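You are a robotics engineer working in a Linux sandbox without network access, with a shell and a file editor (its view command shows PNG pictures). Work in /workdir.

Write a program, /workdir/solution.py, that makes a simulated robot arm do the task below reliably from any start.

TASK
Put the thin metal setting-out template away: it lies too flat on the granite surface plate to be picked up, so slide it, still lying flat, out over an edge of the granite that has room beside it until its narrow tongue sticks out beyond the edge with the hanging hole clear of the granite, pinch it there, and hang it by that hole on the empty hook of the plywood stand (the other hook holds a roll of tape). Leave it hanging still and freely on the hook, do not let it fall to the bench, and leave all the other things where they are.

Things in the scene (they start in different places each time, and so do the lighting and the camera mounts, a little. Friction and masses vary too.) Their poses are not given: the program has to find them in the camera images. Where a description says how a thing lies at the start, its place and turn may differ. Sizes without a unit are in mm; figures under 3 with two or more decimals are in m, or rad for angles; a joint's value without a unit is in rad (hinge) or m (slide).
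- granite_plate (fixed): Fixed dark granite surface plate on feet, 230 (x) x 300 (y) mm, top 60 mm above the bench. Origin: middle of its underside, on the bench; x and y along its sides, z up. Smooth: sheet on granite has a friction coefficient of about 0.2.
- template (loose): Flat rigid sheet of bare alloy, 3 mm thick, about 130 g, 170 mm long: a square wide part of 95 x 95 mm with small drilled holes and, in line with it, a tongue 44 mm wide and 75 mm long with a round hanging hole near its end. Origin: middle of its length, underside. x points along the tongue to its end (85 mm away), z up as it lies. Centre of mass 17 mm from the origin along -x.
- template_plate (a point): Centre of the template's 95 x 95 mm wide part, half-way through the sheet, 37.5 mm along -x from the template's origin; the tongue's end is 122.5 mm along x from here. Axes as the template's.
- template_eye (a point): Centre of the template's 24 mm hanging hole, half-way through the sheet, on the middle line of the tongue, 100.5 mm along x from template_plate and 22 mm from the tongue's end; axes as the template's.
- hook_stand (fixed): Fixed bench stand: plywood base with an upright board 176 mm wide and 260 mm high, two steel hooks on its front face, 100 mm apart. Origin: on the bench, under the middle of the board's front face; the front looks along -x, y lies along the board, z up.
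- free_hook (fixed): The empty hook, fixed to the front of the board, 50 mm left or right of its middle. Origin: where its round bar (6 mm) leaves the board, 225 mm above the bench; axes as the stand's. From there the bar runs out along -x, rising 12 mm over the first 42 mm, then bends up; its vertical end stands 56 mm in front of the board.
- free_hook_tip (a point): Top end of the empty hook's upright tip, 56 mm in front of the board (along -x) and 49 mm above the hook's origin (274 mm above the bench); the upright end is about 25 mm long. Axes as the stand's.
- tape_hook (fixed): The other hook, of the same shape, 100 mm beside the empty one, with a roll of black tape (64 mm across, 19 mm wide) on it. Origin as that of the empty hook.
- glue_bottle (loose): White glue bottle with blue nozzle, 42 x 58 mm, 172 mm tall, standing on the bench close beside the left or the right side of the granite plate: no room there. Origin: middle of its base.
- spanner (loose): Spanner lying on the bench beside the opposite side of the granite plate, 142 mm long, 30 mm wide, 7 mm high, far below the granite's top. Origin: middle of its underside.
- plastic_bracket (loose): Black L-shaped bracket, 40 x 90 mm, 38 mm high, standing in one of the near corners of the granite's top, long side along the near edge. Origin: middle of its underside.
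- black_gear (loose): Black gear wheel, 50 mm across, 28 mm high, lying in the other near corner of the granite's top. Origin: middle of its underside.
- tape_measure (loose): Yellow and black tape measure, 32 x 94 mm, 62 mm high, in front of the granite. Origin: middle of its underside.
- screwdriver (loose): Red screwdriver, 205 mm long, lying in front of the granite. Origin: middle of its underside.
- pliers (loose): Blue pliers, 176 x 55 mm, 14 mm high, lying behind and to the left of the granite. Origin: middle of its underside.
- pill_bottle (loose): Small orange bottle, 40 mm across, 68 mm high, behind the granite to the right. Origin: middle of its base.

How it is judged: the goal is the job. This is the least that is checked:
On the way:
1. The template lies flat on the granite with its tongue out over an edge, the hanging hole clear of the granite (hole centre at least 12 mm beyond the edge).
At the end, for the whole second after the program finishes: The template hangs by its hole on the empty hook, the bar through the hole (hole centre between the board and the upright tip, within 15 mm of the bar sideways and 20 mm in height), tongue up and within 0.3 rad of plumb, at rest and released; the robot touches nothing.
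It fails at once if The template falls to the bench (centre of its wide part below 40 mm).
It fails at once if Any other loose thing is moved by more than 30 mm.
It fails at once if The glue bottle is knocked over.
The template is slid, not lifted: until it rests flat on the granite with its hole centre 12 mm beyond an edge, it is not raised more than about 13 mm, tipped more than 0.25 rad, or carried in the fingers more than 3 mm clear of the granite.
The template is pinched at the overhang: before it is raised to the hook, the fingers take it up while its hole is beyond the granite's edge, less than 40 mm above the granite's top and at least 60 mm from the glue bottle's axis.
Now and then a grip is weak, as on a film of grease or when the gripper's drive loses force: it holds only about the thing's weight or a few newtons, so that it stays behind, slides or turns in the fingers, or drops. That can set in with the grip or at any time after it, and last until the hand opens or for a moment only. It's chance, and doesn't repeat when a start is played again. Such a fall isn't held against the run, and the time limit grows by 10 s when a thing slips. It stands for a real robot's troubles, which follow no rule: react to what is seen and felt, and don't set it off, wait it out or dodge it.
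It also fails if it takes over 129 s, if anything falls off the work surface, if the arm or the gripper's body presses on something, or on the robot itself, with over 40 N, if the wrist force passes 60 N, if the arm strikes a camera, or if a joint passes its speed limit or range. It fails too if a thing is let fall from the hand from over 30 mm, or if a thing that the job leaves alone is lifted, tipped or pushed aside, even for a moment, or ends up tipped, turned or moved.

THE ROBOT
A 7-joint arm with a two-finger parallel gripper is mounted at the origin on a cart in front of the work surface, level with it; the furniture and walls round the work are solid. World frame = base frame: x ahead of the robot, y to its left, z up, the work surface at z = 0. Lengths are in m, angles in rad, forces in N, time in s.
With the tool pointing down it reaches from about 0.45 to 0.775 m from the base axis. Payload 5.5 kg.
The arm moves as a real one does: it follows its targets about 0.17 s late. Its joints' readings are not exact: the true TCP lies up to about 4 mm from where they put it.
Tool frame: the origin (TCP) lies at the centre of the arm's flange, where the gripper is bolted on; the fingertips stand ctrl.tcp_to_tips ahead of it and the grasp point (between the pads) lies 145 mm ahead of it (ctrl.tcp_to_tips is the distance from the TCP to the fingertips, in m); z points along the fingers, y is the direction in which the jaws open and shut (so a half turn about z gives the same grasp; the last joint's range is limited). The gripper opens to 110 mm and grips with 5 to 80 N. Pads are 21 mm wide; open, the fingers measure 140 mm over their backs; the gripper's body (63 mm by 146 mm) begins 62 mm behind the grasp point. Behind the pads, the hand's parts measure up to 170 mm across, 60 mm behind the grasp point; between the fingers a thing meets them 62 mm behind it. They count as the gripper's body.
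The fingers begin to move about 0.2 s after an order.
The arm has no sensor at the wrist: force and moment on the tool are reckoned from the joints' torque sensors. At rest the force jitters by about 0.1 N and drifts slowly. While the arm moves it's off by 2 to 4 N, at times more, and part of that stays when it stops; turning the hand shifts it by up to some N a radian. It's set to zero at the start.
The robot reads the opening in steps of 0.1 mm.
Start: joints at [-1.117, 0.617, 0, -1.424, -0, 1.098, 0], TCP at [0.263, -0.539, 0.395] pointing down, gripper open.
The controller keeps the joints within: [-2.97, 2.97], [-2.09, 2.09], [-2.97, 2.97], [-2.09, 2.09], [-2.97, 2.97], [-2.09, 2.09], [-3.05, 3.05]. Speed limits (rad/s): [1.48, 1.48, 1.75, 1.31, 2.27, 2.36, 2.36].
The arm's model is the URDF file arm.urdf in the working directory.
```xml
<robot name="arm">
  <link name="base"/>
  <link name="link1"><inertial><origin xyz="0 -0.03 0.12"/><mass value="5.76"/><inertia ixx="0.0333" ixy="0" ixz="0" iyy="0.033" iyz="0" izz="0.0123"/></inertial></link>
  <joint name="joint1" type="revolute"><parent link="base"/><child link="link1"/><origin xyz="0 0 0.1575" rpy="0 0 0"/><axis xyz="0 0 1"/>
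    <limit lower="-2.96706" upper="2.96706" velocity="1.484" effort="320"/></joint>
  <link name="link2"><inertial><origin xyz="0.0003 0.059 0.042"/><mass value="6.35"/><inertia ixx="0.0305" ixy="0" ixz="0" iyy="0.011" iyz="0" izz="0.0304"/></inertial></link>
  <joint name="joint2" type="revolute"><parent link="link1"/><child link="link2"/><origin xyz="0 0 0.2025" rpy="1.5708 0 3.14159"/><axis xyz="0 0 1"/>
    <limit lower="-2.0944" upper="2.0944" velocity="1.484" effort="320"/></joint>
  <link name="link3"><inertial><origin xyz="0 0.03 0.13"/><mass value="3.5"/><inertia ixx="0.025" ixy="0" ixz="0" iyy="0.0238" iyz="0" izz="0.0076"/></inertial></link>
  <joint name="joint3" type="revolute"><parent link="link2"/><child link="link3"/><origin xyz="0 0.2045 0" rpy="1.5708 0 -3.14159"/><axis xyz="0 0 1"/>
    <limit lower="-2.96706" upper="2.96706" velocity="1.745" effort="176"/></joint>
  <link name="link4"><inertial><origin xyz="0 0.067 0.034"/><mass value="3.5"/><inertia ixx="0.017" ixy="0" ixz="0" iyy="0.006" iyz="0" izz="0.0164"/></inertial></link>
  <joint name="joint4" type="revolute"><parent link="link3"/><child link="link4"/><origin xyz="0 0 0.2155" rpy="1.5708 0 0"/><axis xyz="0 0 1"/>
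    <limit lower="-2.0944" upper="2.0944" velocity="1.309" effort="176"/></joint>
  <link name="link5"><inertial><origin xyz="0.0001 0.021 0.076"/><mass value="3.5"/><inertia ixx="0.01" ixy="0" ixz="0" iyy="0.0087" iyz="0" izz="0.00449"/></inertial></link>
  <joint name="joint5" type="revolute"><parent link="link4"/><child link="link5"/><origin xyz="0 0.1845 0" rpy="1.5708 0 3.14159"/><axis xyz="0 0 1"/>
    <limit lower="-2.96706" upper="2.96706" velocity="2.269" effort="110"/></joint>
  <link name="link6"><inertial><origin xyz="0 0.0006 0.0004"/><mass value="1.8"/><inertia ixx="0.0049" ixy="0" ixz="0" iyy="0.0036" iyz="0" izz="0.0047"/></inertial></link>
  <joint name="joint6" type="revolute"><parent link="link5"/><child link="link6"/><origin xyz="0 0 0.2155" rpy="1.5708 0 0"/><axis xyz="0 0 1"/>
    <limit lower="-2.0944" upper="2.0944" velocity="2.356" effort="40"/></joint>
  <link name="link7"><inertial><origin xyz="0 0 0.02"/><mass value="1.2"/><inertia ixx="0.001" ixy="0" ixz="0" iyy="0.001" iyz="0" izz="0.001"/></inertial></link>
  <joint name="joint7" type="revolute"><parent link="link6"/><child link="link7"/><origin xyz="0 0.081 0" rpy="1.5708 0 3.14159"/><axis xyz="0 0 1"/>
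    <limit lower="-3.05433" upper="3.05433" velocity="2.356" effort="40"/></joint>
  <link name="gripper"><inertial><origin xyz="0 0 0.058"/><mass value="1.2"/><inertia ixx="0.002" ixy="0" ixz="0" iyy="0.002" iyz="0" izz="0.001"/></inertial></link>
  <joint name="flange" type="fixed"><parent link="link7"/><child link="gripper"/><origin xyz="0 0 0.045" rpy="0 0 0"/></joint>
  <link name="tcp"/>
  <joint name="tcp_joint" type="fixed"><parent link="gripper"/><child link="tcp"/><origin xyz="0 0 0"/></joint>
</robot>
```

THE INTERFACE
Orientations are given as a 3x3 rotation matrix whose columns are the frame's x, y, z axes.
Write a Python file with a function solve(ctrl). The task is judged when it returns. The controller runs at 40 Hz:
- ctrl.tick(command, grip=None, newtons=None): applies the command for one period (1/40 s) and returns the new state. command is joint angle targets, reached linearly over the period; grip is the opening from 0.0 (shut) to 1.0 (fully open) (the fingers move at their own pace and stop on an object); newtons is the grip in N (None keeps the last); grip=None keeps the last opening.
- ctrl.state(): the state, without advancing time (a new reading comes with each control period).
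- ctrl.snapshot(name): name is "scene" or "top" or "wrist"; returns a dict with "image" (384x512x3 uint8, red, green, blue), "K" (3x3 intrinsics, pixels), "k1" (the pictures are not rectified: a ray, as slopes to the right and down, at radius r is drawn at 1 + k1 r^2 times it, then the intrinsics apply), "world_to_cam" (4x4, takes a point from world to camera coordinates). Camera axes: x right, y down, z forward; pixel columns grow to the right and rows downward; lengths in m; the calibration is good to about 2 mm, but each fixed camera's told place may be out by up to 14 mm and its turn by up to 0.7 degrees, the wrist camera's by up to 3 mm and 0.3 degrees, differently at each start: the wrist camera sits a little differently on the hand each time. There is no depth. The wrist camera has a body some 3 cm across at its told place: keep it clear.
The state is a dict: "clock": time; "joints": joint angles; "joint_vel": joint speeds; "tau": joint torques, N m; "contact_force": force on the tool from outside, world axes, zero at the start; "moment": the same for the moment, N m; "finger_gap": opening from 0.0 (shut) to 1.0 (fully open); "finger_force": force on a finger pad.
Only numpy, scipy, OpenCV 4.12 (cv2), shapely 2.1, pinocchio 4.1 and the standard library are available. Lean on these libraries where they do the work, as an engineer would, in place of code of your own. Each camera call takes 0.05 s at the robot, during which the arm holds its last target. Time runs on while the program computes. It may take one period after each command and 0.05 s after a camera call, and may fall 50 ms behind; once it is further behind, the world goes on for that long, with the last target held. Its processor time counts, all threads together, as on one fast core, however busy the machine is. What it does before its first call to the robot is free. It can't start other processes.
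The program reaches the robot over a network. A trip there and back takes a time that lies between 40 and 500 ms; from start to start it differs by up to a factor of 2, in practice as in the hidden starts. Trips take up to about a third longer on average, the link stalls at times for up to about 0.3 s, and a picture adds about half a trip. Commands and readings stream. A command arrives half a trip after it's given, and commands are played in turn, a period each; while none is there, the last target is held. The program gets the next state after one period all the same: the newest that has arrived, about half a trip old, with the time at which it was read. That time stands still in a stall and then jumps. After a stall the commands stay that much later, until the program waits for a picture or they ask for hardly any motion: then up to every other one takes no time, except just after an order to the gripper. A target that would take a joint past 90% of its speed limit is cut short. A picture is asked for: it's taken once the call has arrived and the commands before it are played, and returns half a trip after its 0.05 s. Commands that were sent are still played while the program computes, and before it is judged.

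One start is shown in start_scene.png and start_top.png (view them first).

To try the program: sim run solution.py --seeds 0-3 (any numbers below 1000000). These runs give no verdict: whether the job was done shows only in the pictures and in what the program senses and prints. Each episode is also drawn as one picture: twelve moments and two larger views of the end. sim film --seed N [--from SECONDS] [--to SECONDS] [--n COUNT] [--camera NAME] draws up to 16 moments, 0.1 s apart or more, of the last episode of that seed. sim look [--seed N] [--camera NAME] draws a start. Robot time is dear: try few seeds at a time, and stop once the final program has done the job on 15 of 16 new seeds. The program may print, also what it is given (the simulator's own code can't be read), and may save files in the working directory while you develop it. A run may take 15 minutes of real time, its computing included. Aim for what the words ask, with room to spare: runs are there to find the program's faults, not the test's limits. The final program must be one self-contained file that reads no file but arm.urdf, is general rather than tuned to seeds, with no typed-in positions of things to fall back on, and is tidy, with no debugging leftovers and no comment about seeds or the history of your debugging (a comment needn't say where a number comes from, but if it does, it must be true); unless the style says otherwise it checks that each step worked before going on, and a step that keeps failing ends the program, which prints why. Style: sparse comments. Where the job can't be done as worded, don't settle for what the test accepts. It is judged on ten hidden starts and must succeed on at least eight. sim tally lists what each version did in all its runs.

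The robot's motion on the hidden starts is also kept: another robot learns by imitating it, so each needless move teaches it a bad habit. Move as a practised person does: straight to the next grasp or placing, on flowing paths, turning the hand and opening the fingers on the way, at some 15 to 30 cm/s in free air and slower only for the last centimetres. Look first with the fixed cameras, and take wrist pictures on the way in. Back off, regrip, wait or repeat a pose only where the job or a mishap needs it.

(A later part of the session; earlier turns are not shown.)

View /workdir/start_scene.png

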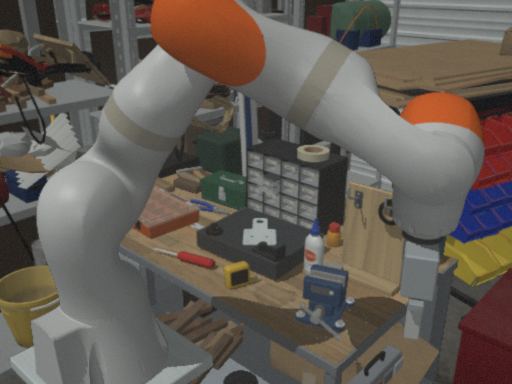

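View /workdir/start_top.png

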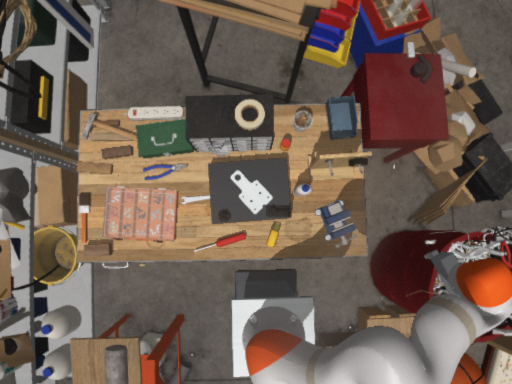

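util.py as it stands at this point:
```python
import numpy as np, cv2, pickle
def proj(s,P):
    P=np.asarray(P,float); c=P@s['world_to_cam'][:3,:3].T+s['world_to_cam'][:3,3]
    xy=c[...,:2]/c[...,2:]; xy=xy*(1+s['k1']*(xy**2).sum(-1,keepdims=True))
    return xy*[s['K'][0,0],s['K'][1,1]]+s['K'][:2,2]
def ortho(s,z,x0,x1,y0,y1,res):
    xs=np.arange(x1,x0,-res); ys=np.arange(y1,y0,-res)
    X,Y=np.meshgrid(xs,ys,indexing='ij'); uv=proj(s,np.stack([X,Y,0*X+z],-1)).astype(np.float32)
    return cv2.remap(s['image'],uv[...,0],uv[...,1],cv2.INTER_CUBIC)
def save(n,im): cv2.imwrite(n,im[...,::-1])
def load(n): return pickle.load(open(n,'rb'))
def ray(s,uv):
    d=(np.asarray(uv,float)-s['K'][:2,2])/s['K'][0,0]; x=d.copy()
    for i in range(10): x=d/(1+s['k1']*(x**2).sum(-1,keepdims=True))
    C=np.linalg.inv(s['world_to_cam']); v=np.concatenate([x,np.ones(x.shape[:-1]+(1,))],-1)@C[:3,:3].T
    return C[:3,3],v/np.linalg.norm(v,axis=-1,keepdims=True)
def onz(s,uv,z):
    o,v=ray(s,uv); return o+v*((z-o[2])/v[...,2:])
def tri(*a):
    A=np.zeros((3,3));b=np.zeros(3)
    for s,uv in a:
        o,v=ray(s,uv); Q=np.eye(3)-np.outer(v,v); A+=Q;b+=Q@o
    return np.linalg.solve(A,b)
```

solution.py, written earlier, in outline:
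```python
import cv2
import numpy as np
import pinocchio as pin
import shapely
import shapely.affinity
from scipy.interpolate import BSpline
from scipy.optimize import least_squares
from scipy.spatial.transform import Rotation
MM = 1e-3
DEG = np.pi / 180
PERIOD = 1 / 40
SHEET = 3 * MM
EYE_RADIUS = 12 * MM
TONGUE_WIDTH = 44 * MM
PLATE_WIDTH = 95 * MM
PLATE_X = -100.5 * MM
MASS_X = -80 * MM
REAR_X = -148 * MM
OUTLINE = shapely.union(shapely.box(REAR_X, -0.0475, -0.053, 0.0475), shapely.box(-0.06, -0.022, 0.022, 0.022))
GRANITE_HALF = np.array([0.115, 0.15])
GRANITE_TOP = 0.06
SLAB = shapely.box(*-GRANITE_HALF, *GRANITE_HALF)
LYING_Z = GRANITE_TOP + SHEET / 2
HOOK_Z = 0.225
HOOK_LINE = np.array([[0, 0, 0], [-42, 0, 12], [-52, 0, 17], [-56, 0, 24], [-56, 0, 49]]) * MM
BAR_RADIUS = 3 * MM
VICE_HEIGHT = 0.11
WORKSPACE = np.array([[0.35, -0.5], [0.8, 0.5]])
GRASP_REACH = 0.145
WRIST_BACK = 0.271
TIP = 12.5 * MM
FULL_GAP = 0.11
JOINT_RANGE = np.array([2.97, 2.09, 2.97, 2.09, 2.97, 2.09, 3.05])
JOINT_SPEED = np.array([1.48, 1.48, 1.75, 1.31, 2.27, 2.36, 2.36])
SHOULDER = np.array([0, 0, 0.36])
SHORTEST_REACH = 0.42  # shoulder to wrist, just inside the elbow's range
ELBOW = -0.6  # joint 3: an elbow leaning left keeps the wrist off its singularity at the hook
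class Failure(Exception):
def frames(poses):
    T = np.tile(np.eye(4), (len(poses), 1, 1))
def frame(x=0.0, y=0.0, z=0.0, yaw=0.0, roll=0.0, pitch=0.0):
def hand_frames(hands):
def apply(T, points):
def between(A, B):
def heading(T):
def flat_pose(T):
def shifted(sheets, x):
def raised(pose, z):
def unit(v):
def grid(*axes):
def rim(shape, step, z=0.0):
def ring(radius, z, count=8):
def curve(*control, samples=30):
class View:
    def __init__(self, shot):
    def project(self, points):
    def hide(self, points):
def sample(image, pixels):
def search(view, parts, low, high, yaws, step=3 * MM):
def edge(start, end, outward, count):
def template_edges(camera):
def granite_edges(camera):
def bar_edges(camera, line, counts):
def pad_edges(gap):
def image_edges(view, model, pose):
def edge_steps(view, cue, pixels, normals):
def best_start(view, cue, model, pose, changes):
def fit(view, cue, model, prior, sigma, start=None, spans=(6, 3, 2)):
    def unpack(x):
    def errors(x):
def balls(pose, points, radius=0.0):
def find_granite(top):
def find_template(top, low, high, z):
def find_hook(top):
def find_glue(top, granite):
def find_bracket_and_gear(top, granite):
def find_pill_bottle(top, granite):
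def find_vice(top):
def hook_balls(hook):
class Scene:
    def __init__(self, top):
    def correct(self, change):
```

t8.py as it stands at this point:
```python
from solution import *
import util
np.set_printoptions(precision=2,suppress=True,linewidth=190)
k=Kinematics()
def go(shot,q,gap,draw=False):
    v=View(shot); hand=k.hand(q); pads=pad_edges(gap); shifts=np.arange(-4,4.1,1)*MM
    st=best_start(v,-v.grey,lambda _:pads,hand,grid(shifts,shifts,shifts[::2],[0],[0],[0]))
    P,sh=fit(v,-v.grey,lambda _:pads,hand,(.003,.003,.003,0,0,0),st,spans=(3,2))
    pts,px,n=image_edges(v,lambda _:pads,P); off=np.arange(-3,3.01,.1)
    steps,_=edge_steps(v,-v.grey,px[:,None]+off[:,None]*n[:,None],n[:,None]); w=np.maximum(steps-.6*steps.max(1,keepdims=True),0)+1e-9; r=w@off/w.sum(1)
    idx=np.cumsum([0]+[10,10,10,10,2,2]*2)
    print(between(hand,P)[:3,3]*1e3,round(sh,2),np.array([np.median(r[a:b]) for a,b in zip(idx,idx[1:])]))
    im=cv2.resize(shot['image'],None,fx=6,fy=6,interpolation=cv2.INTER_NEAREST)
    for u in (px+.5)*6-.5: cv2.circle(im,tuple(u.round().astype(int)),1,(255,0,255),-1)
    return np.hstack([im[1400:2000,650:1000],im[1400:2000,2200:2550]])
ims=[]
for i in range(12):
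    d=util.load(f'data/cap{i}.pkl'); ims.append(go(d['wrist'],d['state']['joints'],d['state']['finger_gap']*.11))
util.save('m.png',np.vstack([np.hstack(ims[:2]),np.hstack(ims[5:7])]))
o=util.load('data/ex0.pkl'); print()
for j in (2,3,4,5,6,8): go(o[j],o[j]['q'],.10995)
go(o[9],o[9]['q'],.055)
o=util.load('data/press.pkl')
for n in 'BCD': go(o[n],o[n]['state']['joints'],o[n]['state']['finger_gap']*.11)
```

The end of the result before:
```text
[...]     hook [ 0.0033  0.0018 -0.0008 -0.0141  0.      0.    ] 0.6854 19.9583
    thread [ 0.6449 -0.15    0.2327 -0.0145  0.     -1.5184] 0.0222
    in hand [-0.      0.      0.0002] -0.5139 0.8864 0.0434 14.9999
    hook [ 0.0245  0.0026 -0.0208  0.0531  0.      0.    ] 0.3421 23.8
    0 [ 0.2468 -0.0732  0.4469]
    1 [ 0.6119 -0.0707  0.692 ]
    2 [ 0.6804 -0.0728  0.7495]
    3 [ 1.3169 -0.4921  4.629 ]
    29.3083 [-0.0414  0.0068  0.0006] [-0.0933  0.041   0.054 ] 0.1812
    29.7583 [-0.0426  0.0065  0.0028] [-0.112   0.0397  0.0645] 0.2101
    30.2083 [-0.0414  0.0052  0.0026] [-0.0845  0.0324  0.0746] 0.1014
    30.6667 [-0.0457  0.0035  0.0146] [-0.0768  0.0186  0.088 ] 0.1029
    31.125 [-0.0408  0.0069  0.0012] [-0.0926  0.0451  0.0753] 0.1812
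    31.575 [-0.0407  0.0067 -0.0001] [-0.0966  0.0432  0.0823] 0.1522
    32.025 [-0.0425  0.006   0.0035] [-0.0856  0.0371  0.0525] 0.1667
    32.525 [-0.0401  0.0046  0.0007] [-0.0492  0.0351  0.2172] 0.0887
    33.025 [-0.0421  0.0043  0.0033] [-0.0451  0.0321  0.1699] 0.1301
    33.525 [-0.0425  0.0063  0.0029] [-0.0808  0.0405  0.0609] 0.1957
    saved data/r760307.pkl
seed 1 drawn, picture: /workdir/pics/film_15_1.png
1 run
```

```bash
cd /workdir; cat > shots.py <<'E'
import sys,util,numpy as np,cv2
shots,log=util.load(sys.argv[1]); W=[s[1]['image'] for s in shots]
idx=[int(a) for a in sys.argv[2:]] or list(range(len(W)))
f=1.75 if len(idx)<=4 else 1.25 if len(idx)<=9 else 1; n=2 if len(idx)<=4 else 3 if len(idx)<=9 else 4
W=[cv2.putText(cv2.resize(W[i],None,fx=f,fy=f,interpolation=cv2.INTER_CUBIC),f'{i} t={shots[i][2]["clock"]:.1f}',(5,20),0,.6,(255,0,255),2) for i in idx]
while len(W)%n: W.append(0*W[0])
util.save('m.png',np.vstack([np.hstack(W[i:i+n]) for i in range(0,len(W),n)]))
E
python shots.py data/r760307.pkl 2 3 4 5 6 7 8 9 16
```

View /workdir/m.png

View /workdir/pics/film_15_1.png

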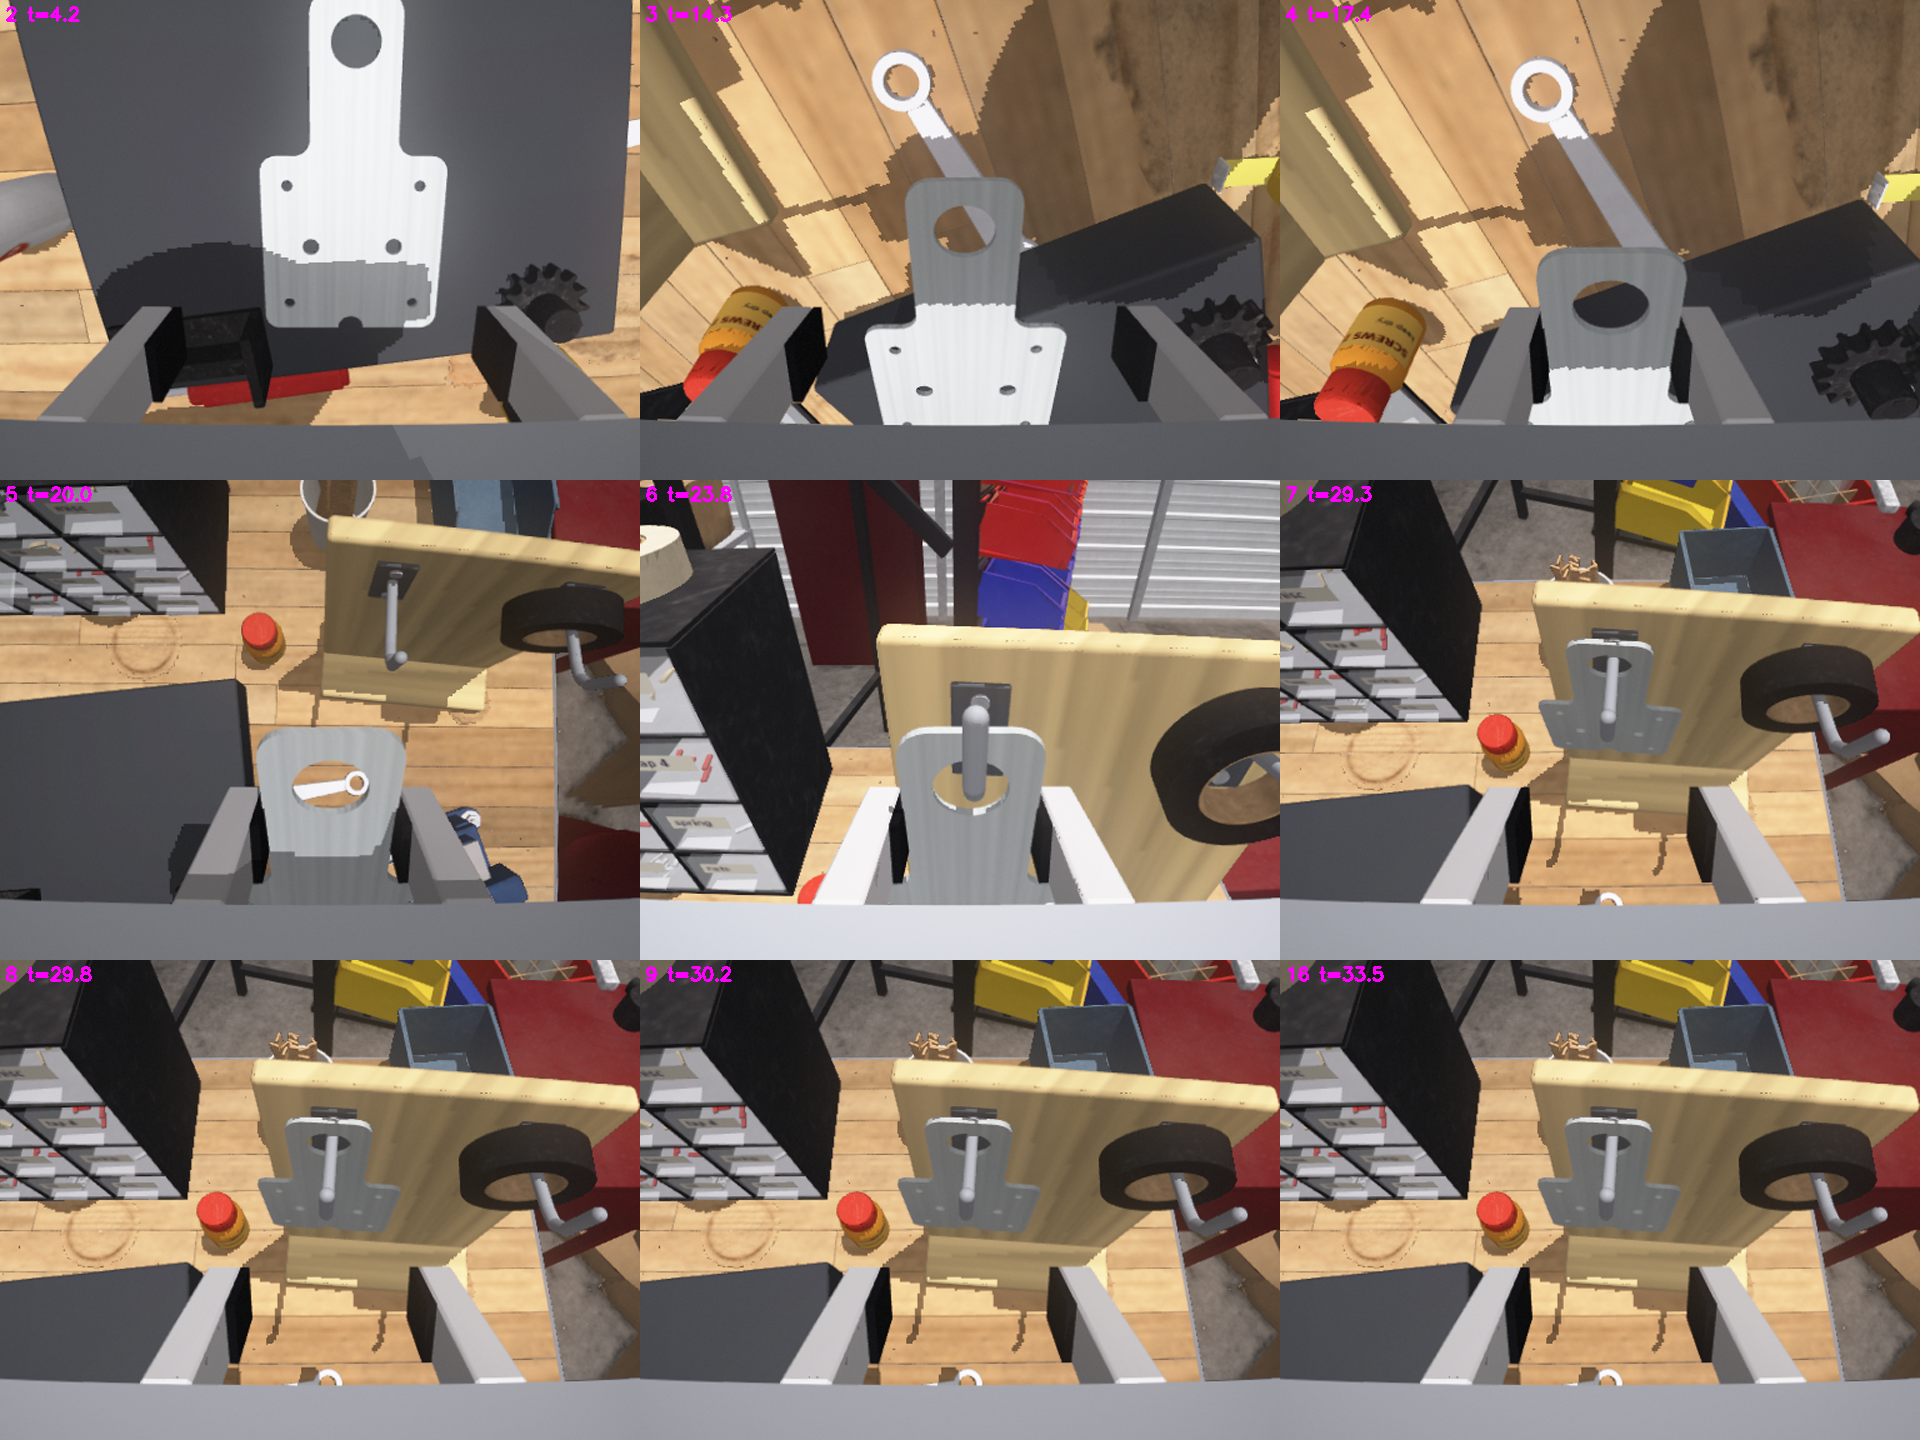

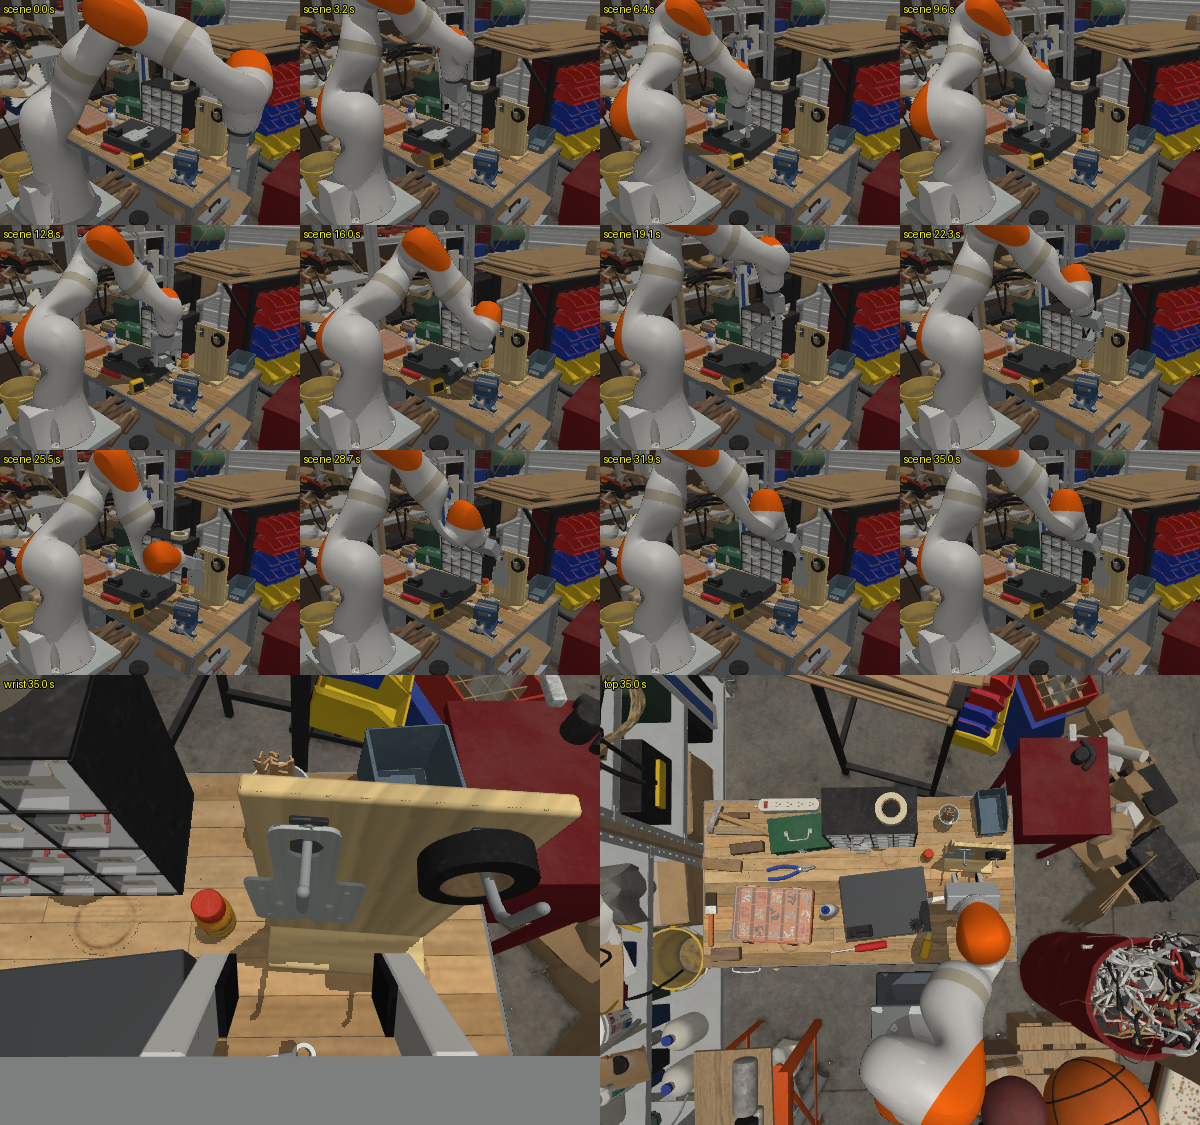

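```bash
cd /workdir; sim film --seed 1 --from 26.8 --to 29.8 --n 16 --camera wrist
```

```text
picture: /workdir/pics/part_0_1.png
```

View /workdir/pics/part_0_1.png

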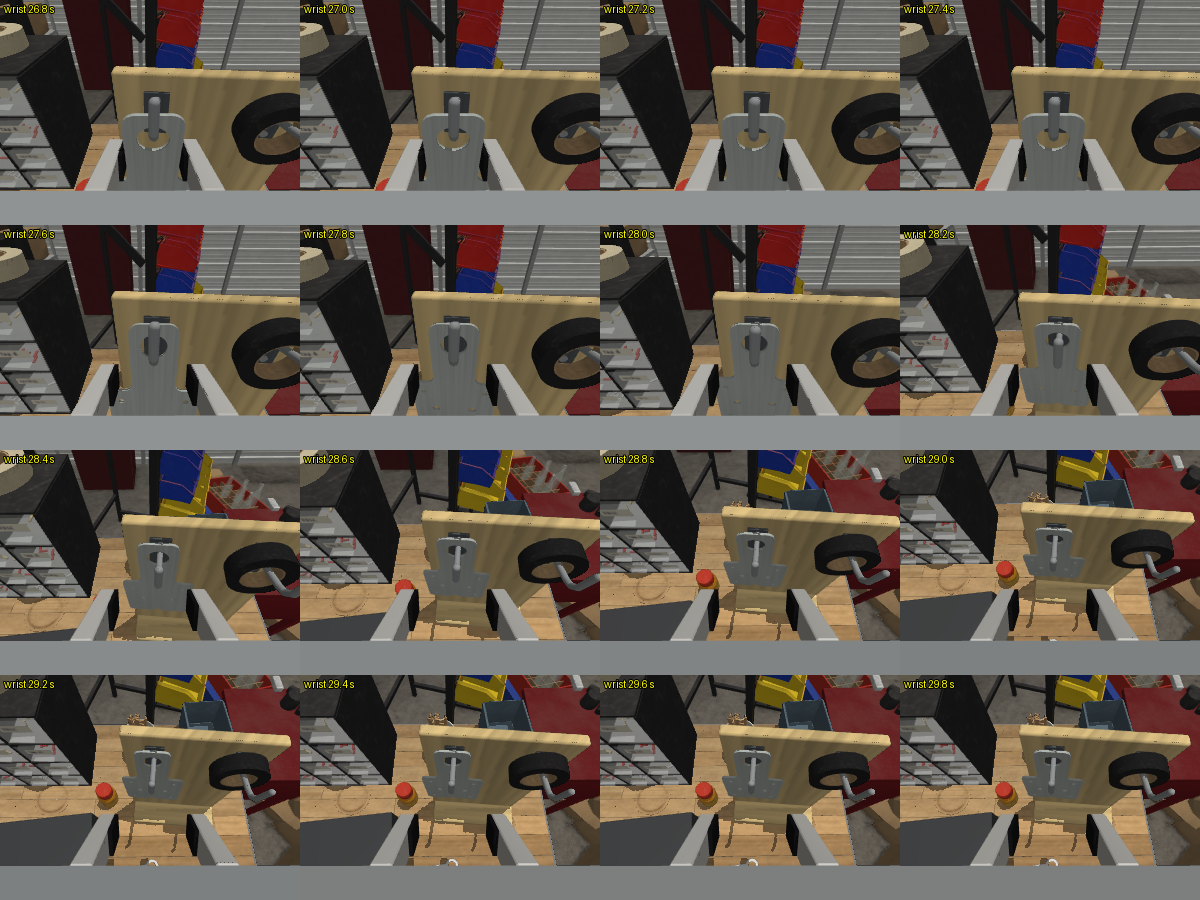

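```bash
cd /workdir; cat > rep.py <<'E'
from solution import *
import util
np.set_printoptions(precision=2,suppress=True,linewidth=190)
class Replay:
    def __init__(s,name):
        s.shots,s.log=util.load(name); s.i=1
        s.arm=Arm(s); s.arm.calibrate_camera()
    def state(s): return s.shots[s.i][2]
    def snapshot(s,n): return s.shots[s.i][1]
    def view(s,i):
        s.i=i; v=s.arm.look(0); v.image=s.shots[i][1]['image']; return v
def draw(v,model,pose,f=3,im=None):
    if im is None: im=cv2.resize(v.image,None,fx=f,fy=f,interpolation=cv2.INTER_CUBIC)
    _,px,n=image_edges(v,model,pose)
    for u in (px+.5)*f-.5: cv2.circle(im,tuple(u.round().astype(int)),1,(255,0,255),-1)
    return im
E
cat > t10.py <<'E'
from rep import *
r=Replay('data/r760307.pkl'); sc=Scene(View(r.shots[0][1]))
sc.hook=frame(0.6794,-0.1546,0.2255,-0.0667)@frame(0.0033,0.0018,-0.0008,-0.0141)
for i in range(7,17):
    v=r.view(i)
    b,tw,ro,pi=grid(np.arange(0.004,0.046,0.002),np.arange(-.45,.46,.15),[-.05,0,.05],[-.08,0,.08]).T
    trials=frames(np.c_[-b,0*b,b*12/42-0.009,tw,ro,pi-np.pi/2])
    base=frame(-0.02,0,0,0,0,-np.pi/2); ch=between(base,trials); ch=np.c_[ch[:,:3,3],Rotation.from_matrix(ch[:,:3,:3]).as_euler('ZXY')]
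    st=best_start(v,v.metal,template_edges,sc.hook@base,ch)
    P,sh=fit(v,v.metal,template_edges,st,(.003,.003,.003,.05,.1,.05))
    L=between(sc.hook,P); print(r.shots[i][2]['clock'],L[:3,3]*1e3,apply(L,[REAR_X,.0475,0])*1e3,apply(L,[REAR_X,-.0475,0])*1e3,round(sh,2), (np.abs(cv2.GaussianBlur(v.grey-r.view(i-1).grey,(0,0),1))>8).sum())
v5=r.view(5); v6=r.view(6)
util.save('m.png',np.hstack([draw(v5,sc.hook_edges,sc.hook,4)[150:1150,1000:2048],draw(v,sc.hook_edges,sc.hook,4,draw(v,template_edges,P,4))[150:1150,700:1400]]))
E
python t10.py
```

View /workdir/m.png

```text
29.3083 [-3.43  1.79 -8.57] [  -3.33   47.02 -157.28] [  -3.62  -47.97 -155.82] 0.93 181401
29.7583 [-3.5   1.73 -8.4 ] [  -3.41   46.92 -157.12] [  -3.67  -48.07 -155.64] 0.93 34338
30.2083 [-3.4   1.73 -8.56] [  -3.29   46.97 -157.27] [  -3.57  -48.02 -155.82] 0.93 280
30.6667 [-3.42  1.73 -8.53] [  -3.31   46.96 -157.24] [  -3.58  -48.02 -155.79] 0.93 0
31.125 [-3.42  1.74 -8.56] [  -3.27   46.96 -157.27] [  -3.57  -48.03 -155.81] 0.93 0
31.575 [-3.4   1.73 -8.59] [  -3.26   46.97 -157.3 ] [  -3.56  -48.02 -155.85] 0.93 1
32.025 [-3.41  1.73 -8.55] [  -3.29   46.96 -157.26] [  -3.56  -48.03 -155.81] 0.93 2
32.525 [-3.4   1.74 -8.62] [  -3.26   46.97 -157.33] [  -3.54  -48.02 -155.88] 0.93 2
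33.025 [-3.4   1.74 -8.6 ] [  -3.25   46.97 -157.31] [  -3.55  -48.02 -155.86] 0.93 2
33.525 [-3.35  1.75 -8.69] [  -3.23   46.96 -157.4 ] [  -3.53  -48.03 -155.94] 0.93 0
```

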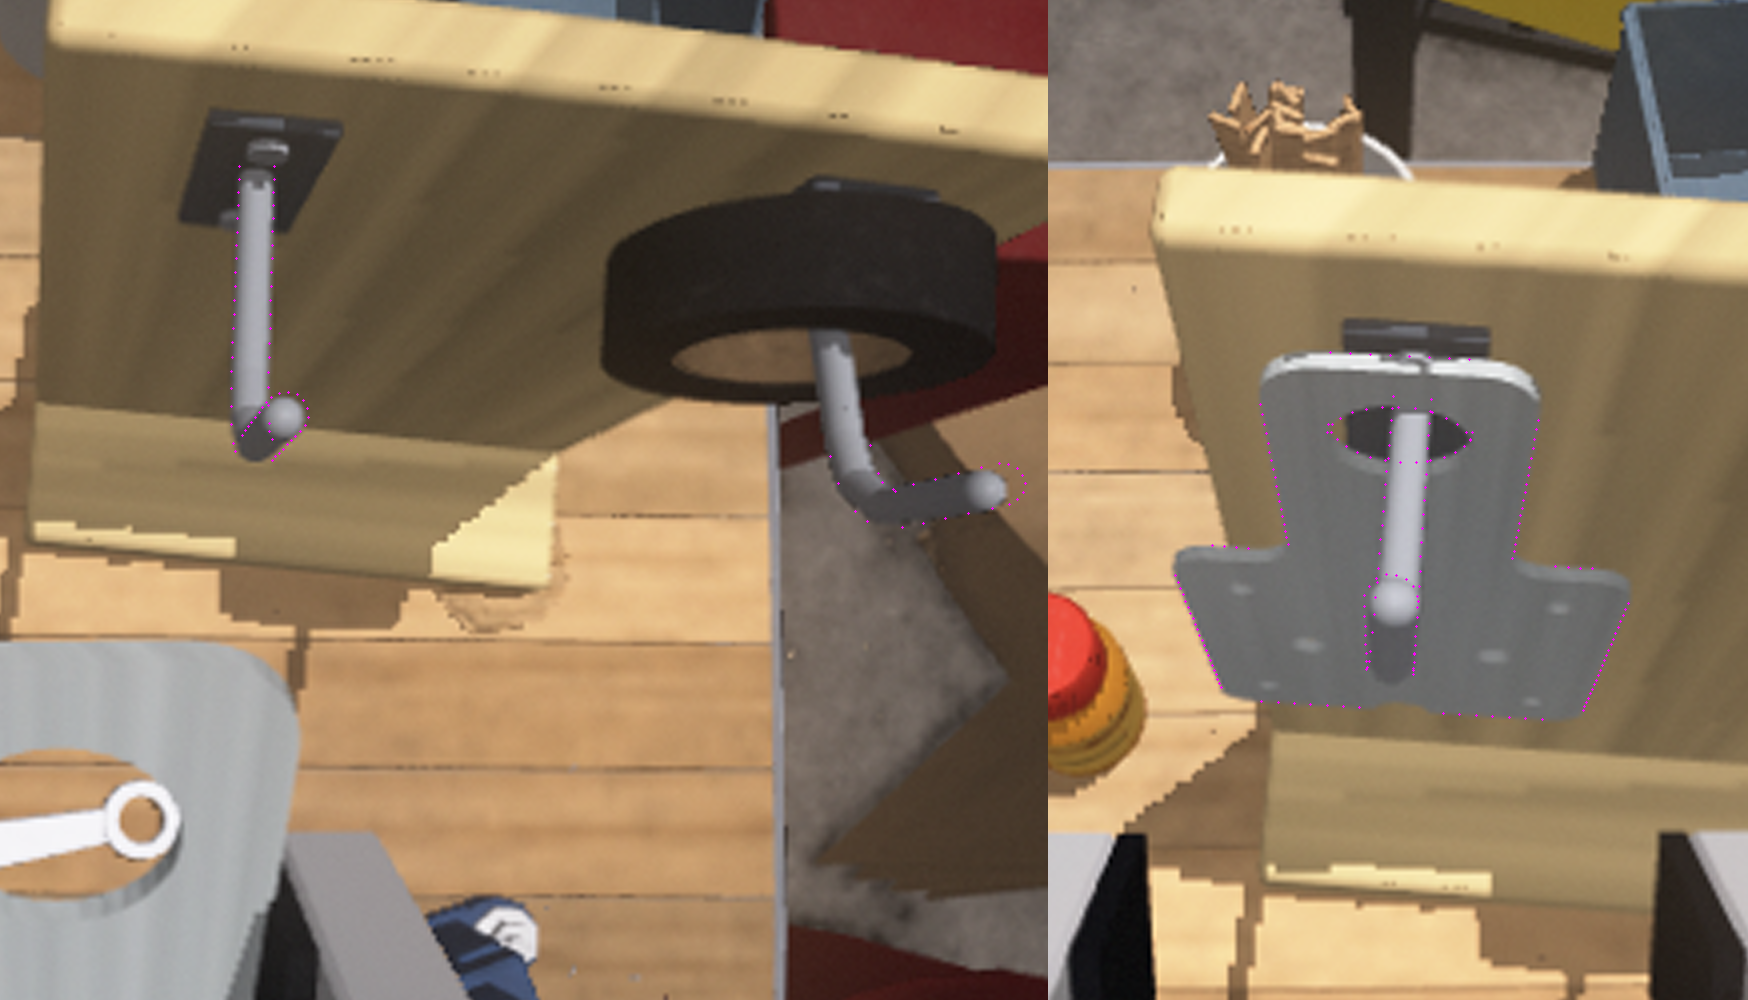

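```bash
cd /workdir; cat > t11.py <<'E'
from rep import *
r=Replay('data/r760307.pkl')
hook=frame(0.6794,-0.1546,0.2255,-0.0667)@frame(0.0033,0.0018,-0.0008,-0.0141)
o=util.load('data/ex0.pkl'); views=[r.view(5)]
for j in (2,3,4):
    v=View(o[j]); v.pose=v.pose@np.linalg.inv(r.arm.mount_told)@r.arm.mount; v.image=o[j]['image']; views.append(v)
def model(p):
    L=np.array([[-4,0,4*12/42],[-42,0,12],[p[0],0,p[1]],[-56,0,p[2]],[-56,0,p[3]]])*MM
    return lambda c: np.concatenate([bar_edges(c,L,(16,5,4,10)),bar_edges(c,L[1:]-[0,.1,0],(5,4,10))])
p=np.array([-52,17,24,46.])
for it in range(3):
    obs=[]
    for v in views:
        sh=np.arange(-.008,.0081,.001); st=best_start(v,v.metal,model(p),hook,grid(sh,sh,[0],[0],[0],[0]))
        P,s=fit(v,v.metal,model(p),hook,(.01,.01,.003,.05,0,0),st,spans=(3,2)); 
        pts,px,n=image_edges(v,model(p),P); off=np.arange(-2.5,2.51,.1)
        steps,cl=edge_steps(v,v.metal,px[:,None]+off[:,None]*n[:,None],n[:,None]); w=np.maximum(steps-.6*steps.max(1,keepdims=True),0)+1e-9
        obs.append((v,P,px+(w@off/w.sum(1))[:,None]*n,n,steps.max(1)>15))
        if it==2: print(flat_pose(between(hook,P))*1e3,s)
    def res(x):
        out=[x[5:]*.1]
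        for i,(v,P,f,n,g) in enumerate(obs):
            Q=P@frame(*x[5+4*i:9+4*i]*MM); out.append((((v.project(apply(Q,model(x[:4])(between(Q,v.pose)[:3,3])[:,0]))-f)*n).sum(1)+x[4])[g])
        return np.concatenate(out)
    x=least_squares(res,np.r_[p,0,np.zeros(16)],loss='soft_l1',f_scale=.3).x; p=x[:4]; print(x[:5])
k=Kinematics()
for i,(q,kw,s) in enumerate(r.log):
    if kw and i>5:
        print(kw,s['clock'],[round(r.log[j][2]['finger_gap']*110,1) for j in range(i+12,min(i+50,len(r.log)),3)])
F=np.array([s['contact_force'] for _,_,s in r.log]); t=np.array([s['clock'] for _,_,s in r.log])
for a in np.arange(10.5,24,.4): i=np.searchsorted(t,a); print(round(a,1),F[i],end=' | ')
E
python t11.py
```

```text
[-51.04  16.48  24.97  45.04  -0.21]
[-50.51  15.92  25.17  44.97  -0.2 ]
[ 0.21 -0.05  0.55 -2.81  0.    0.  ] 0.75
[ 1.52 -0.97  3.41 -8.4   0.    0.  ] 0.8629032258064516
[ 1.88  0.01  1.24 -6.02  0.    0.  ] 0.7580645161290323
[ 0.56 -0.27  0.24  1.16  0.    0.  ] 0.9112903225806451
[-50.28  15.69  25.14  44.99  -0.2 ]
{'grip': 0.0, 'newtons': 6} 9.9917 [107.0, 107.0, 95.5, 94.3, 94.3, 94.3, 94.3, 94.3, 94.3, 94.3, 94.3, 94.3, 94.3]
{'grip': 0.9727272727272727, 'newtons': 20} 12.6 [93.9, 93.9, 102.0, 106.0, 106.7, 106.9, 107.0, 107.0, 107.0, 107.0, 107.0, 107.0, 107.0]
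{'grip': 0.5272727272727273, 'newtons': None} 14.3667 [107.0, 107.0, 90.0, 66.4, 59.7, 58.4, 58.1, 58.0, 58.0, 58.0, 58.0, 58.0, 58.0]
{'grip': 0.0, 'newtons': 30} 15.8167 [58.0, 58.0, 51.2, 43.2, 43.2, 43.2, 43.2, 43.2, 43.2, 43.2, 43.2, 43.2, 43.2]
{'grip': None, 'newtons': 15} 20.1083 [43.4, 43.4, 43.4, 43.4, 43.4, 43.4, 43.4, 43.4, 43.4, 43.4, 43.4, 43.4, 43.4]
{'grip': None, 'newtons': 5} 23.825 [43.7, 43.7, 43.7, 43.7, 43.7, 43.7, 43.7, 43.7, 43.7, 43.7, 43.7, 43.7, 43.7]
{'grip': 0.5272727272727273, 'newtons': 20} 27.0333 [43.3, 43.3, 53.1, 56.6, 57.8, 58.0, 58.0, 58.0, 58.0, 58.0, 58.0, 58.0, 58.0]
10.5 [1.61 5.23 0.74] | 10.9 [1.49 5.31 0.64] | 11.3 [ 1.25  5.28 -1.31] | 11.7 [ 1.61  4.56 -0.88] | 12.1 [1.31 2.65 0.63] | 12.5 [-1.44  1.52  2.9 ] | 12.9 [-3.21  1.23  1.97] | 13.3 [-3.07  1.25  0.32] | 13.7 [-2.46  3.07 -1.69] | 14.1 [-3.48  0.57 -2.05] | 14.5 [-3.58  0.69 -2.18] | 14.9 [-3.44  0.83 -2.18] | 15.3 [-3.5   0.34 -1.44] | 15.7 [-4.04 -1.27 -1.64] | 16.1 [-5.   -1.59 -0.72] | 16.5 [-5.59 -1.54  0.85] | 16.9 [-5.07 -1.5  -4.08] | 17.3 [-3.86 -0.81 -4.14] | 17.7 [-3.88 -0.67 -4.5 ] | 18.1 [-2.36 -2.27 -5.75] | 18.5 [-1.4  -0.41 -3.6 ] | 18.9 [ 0.89  0.97 -1.  ] | 19.3 [ 1.01  5.53 -0.42] | 19.7 [-0.82  5.55  0.09] | 20.1 [-0.82  5.55  0.09] | 20.5 [-1.61  5.65  0.41] | 20.9 [-0.94  5.25  0.55] | 21.3 [1.03 5.33 1.28] | 21.7 [0.6  5.39 2.07] | 22.1 [0.24 5.25 1.94] | 22.5 [-1.6   5.19  2.94] | 22.9 [-1.92  6.28  3.19] | 23.3 [-4.14  5.59  2.46] | 23.7 [-4.32  6.51  1.41] |
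```

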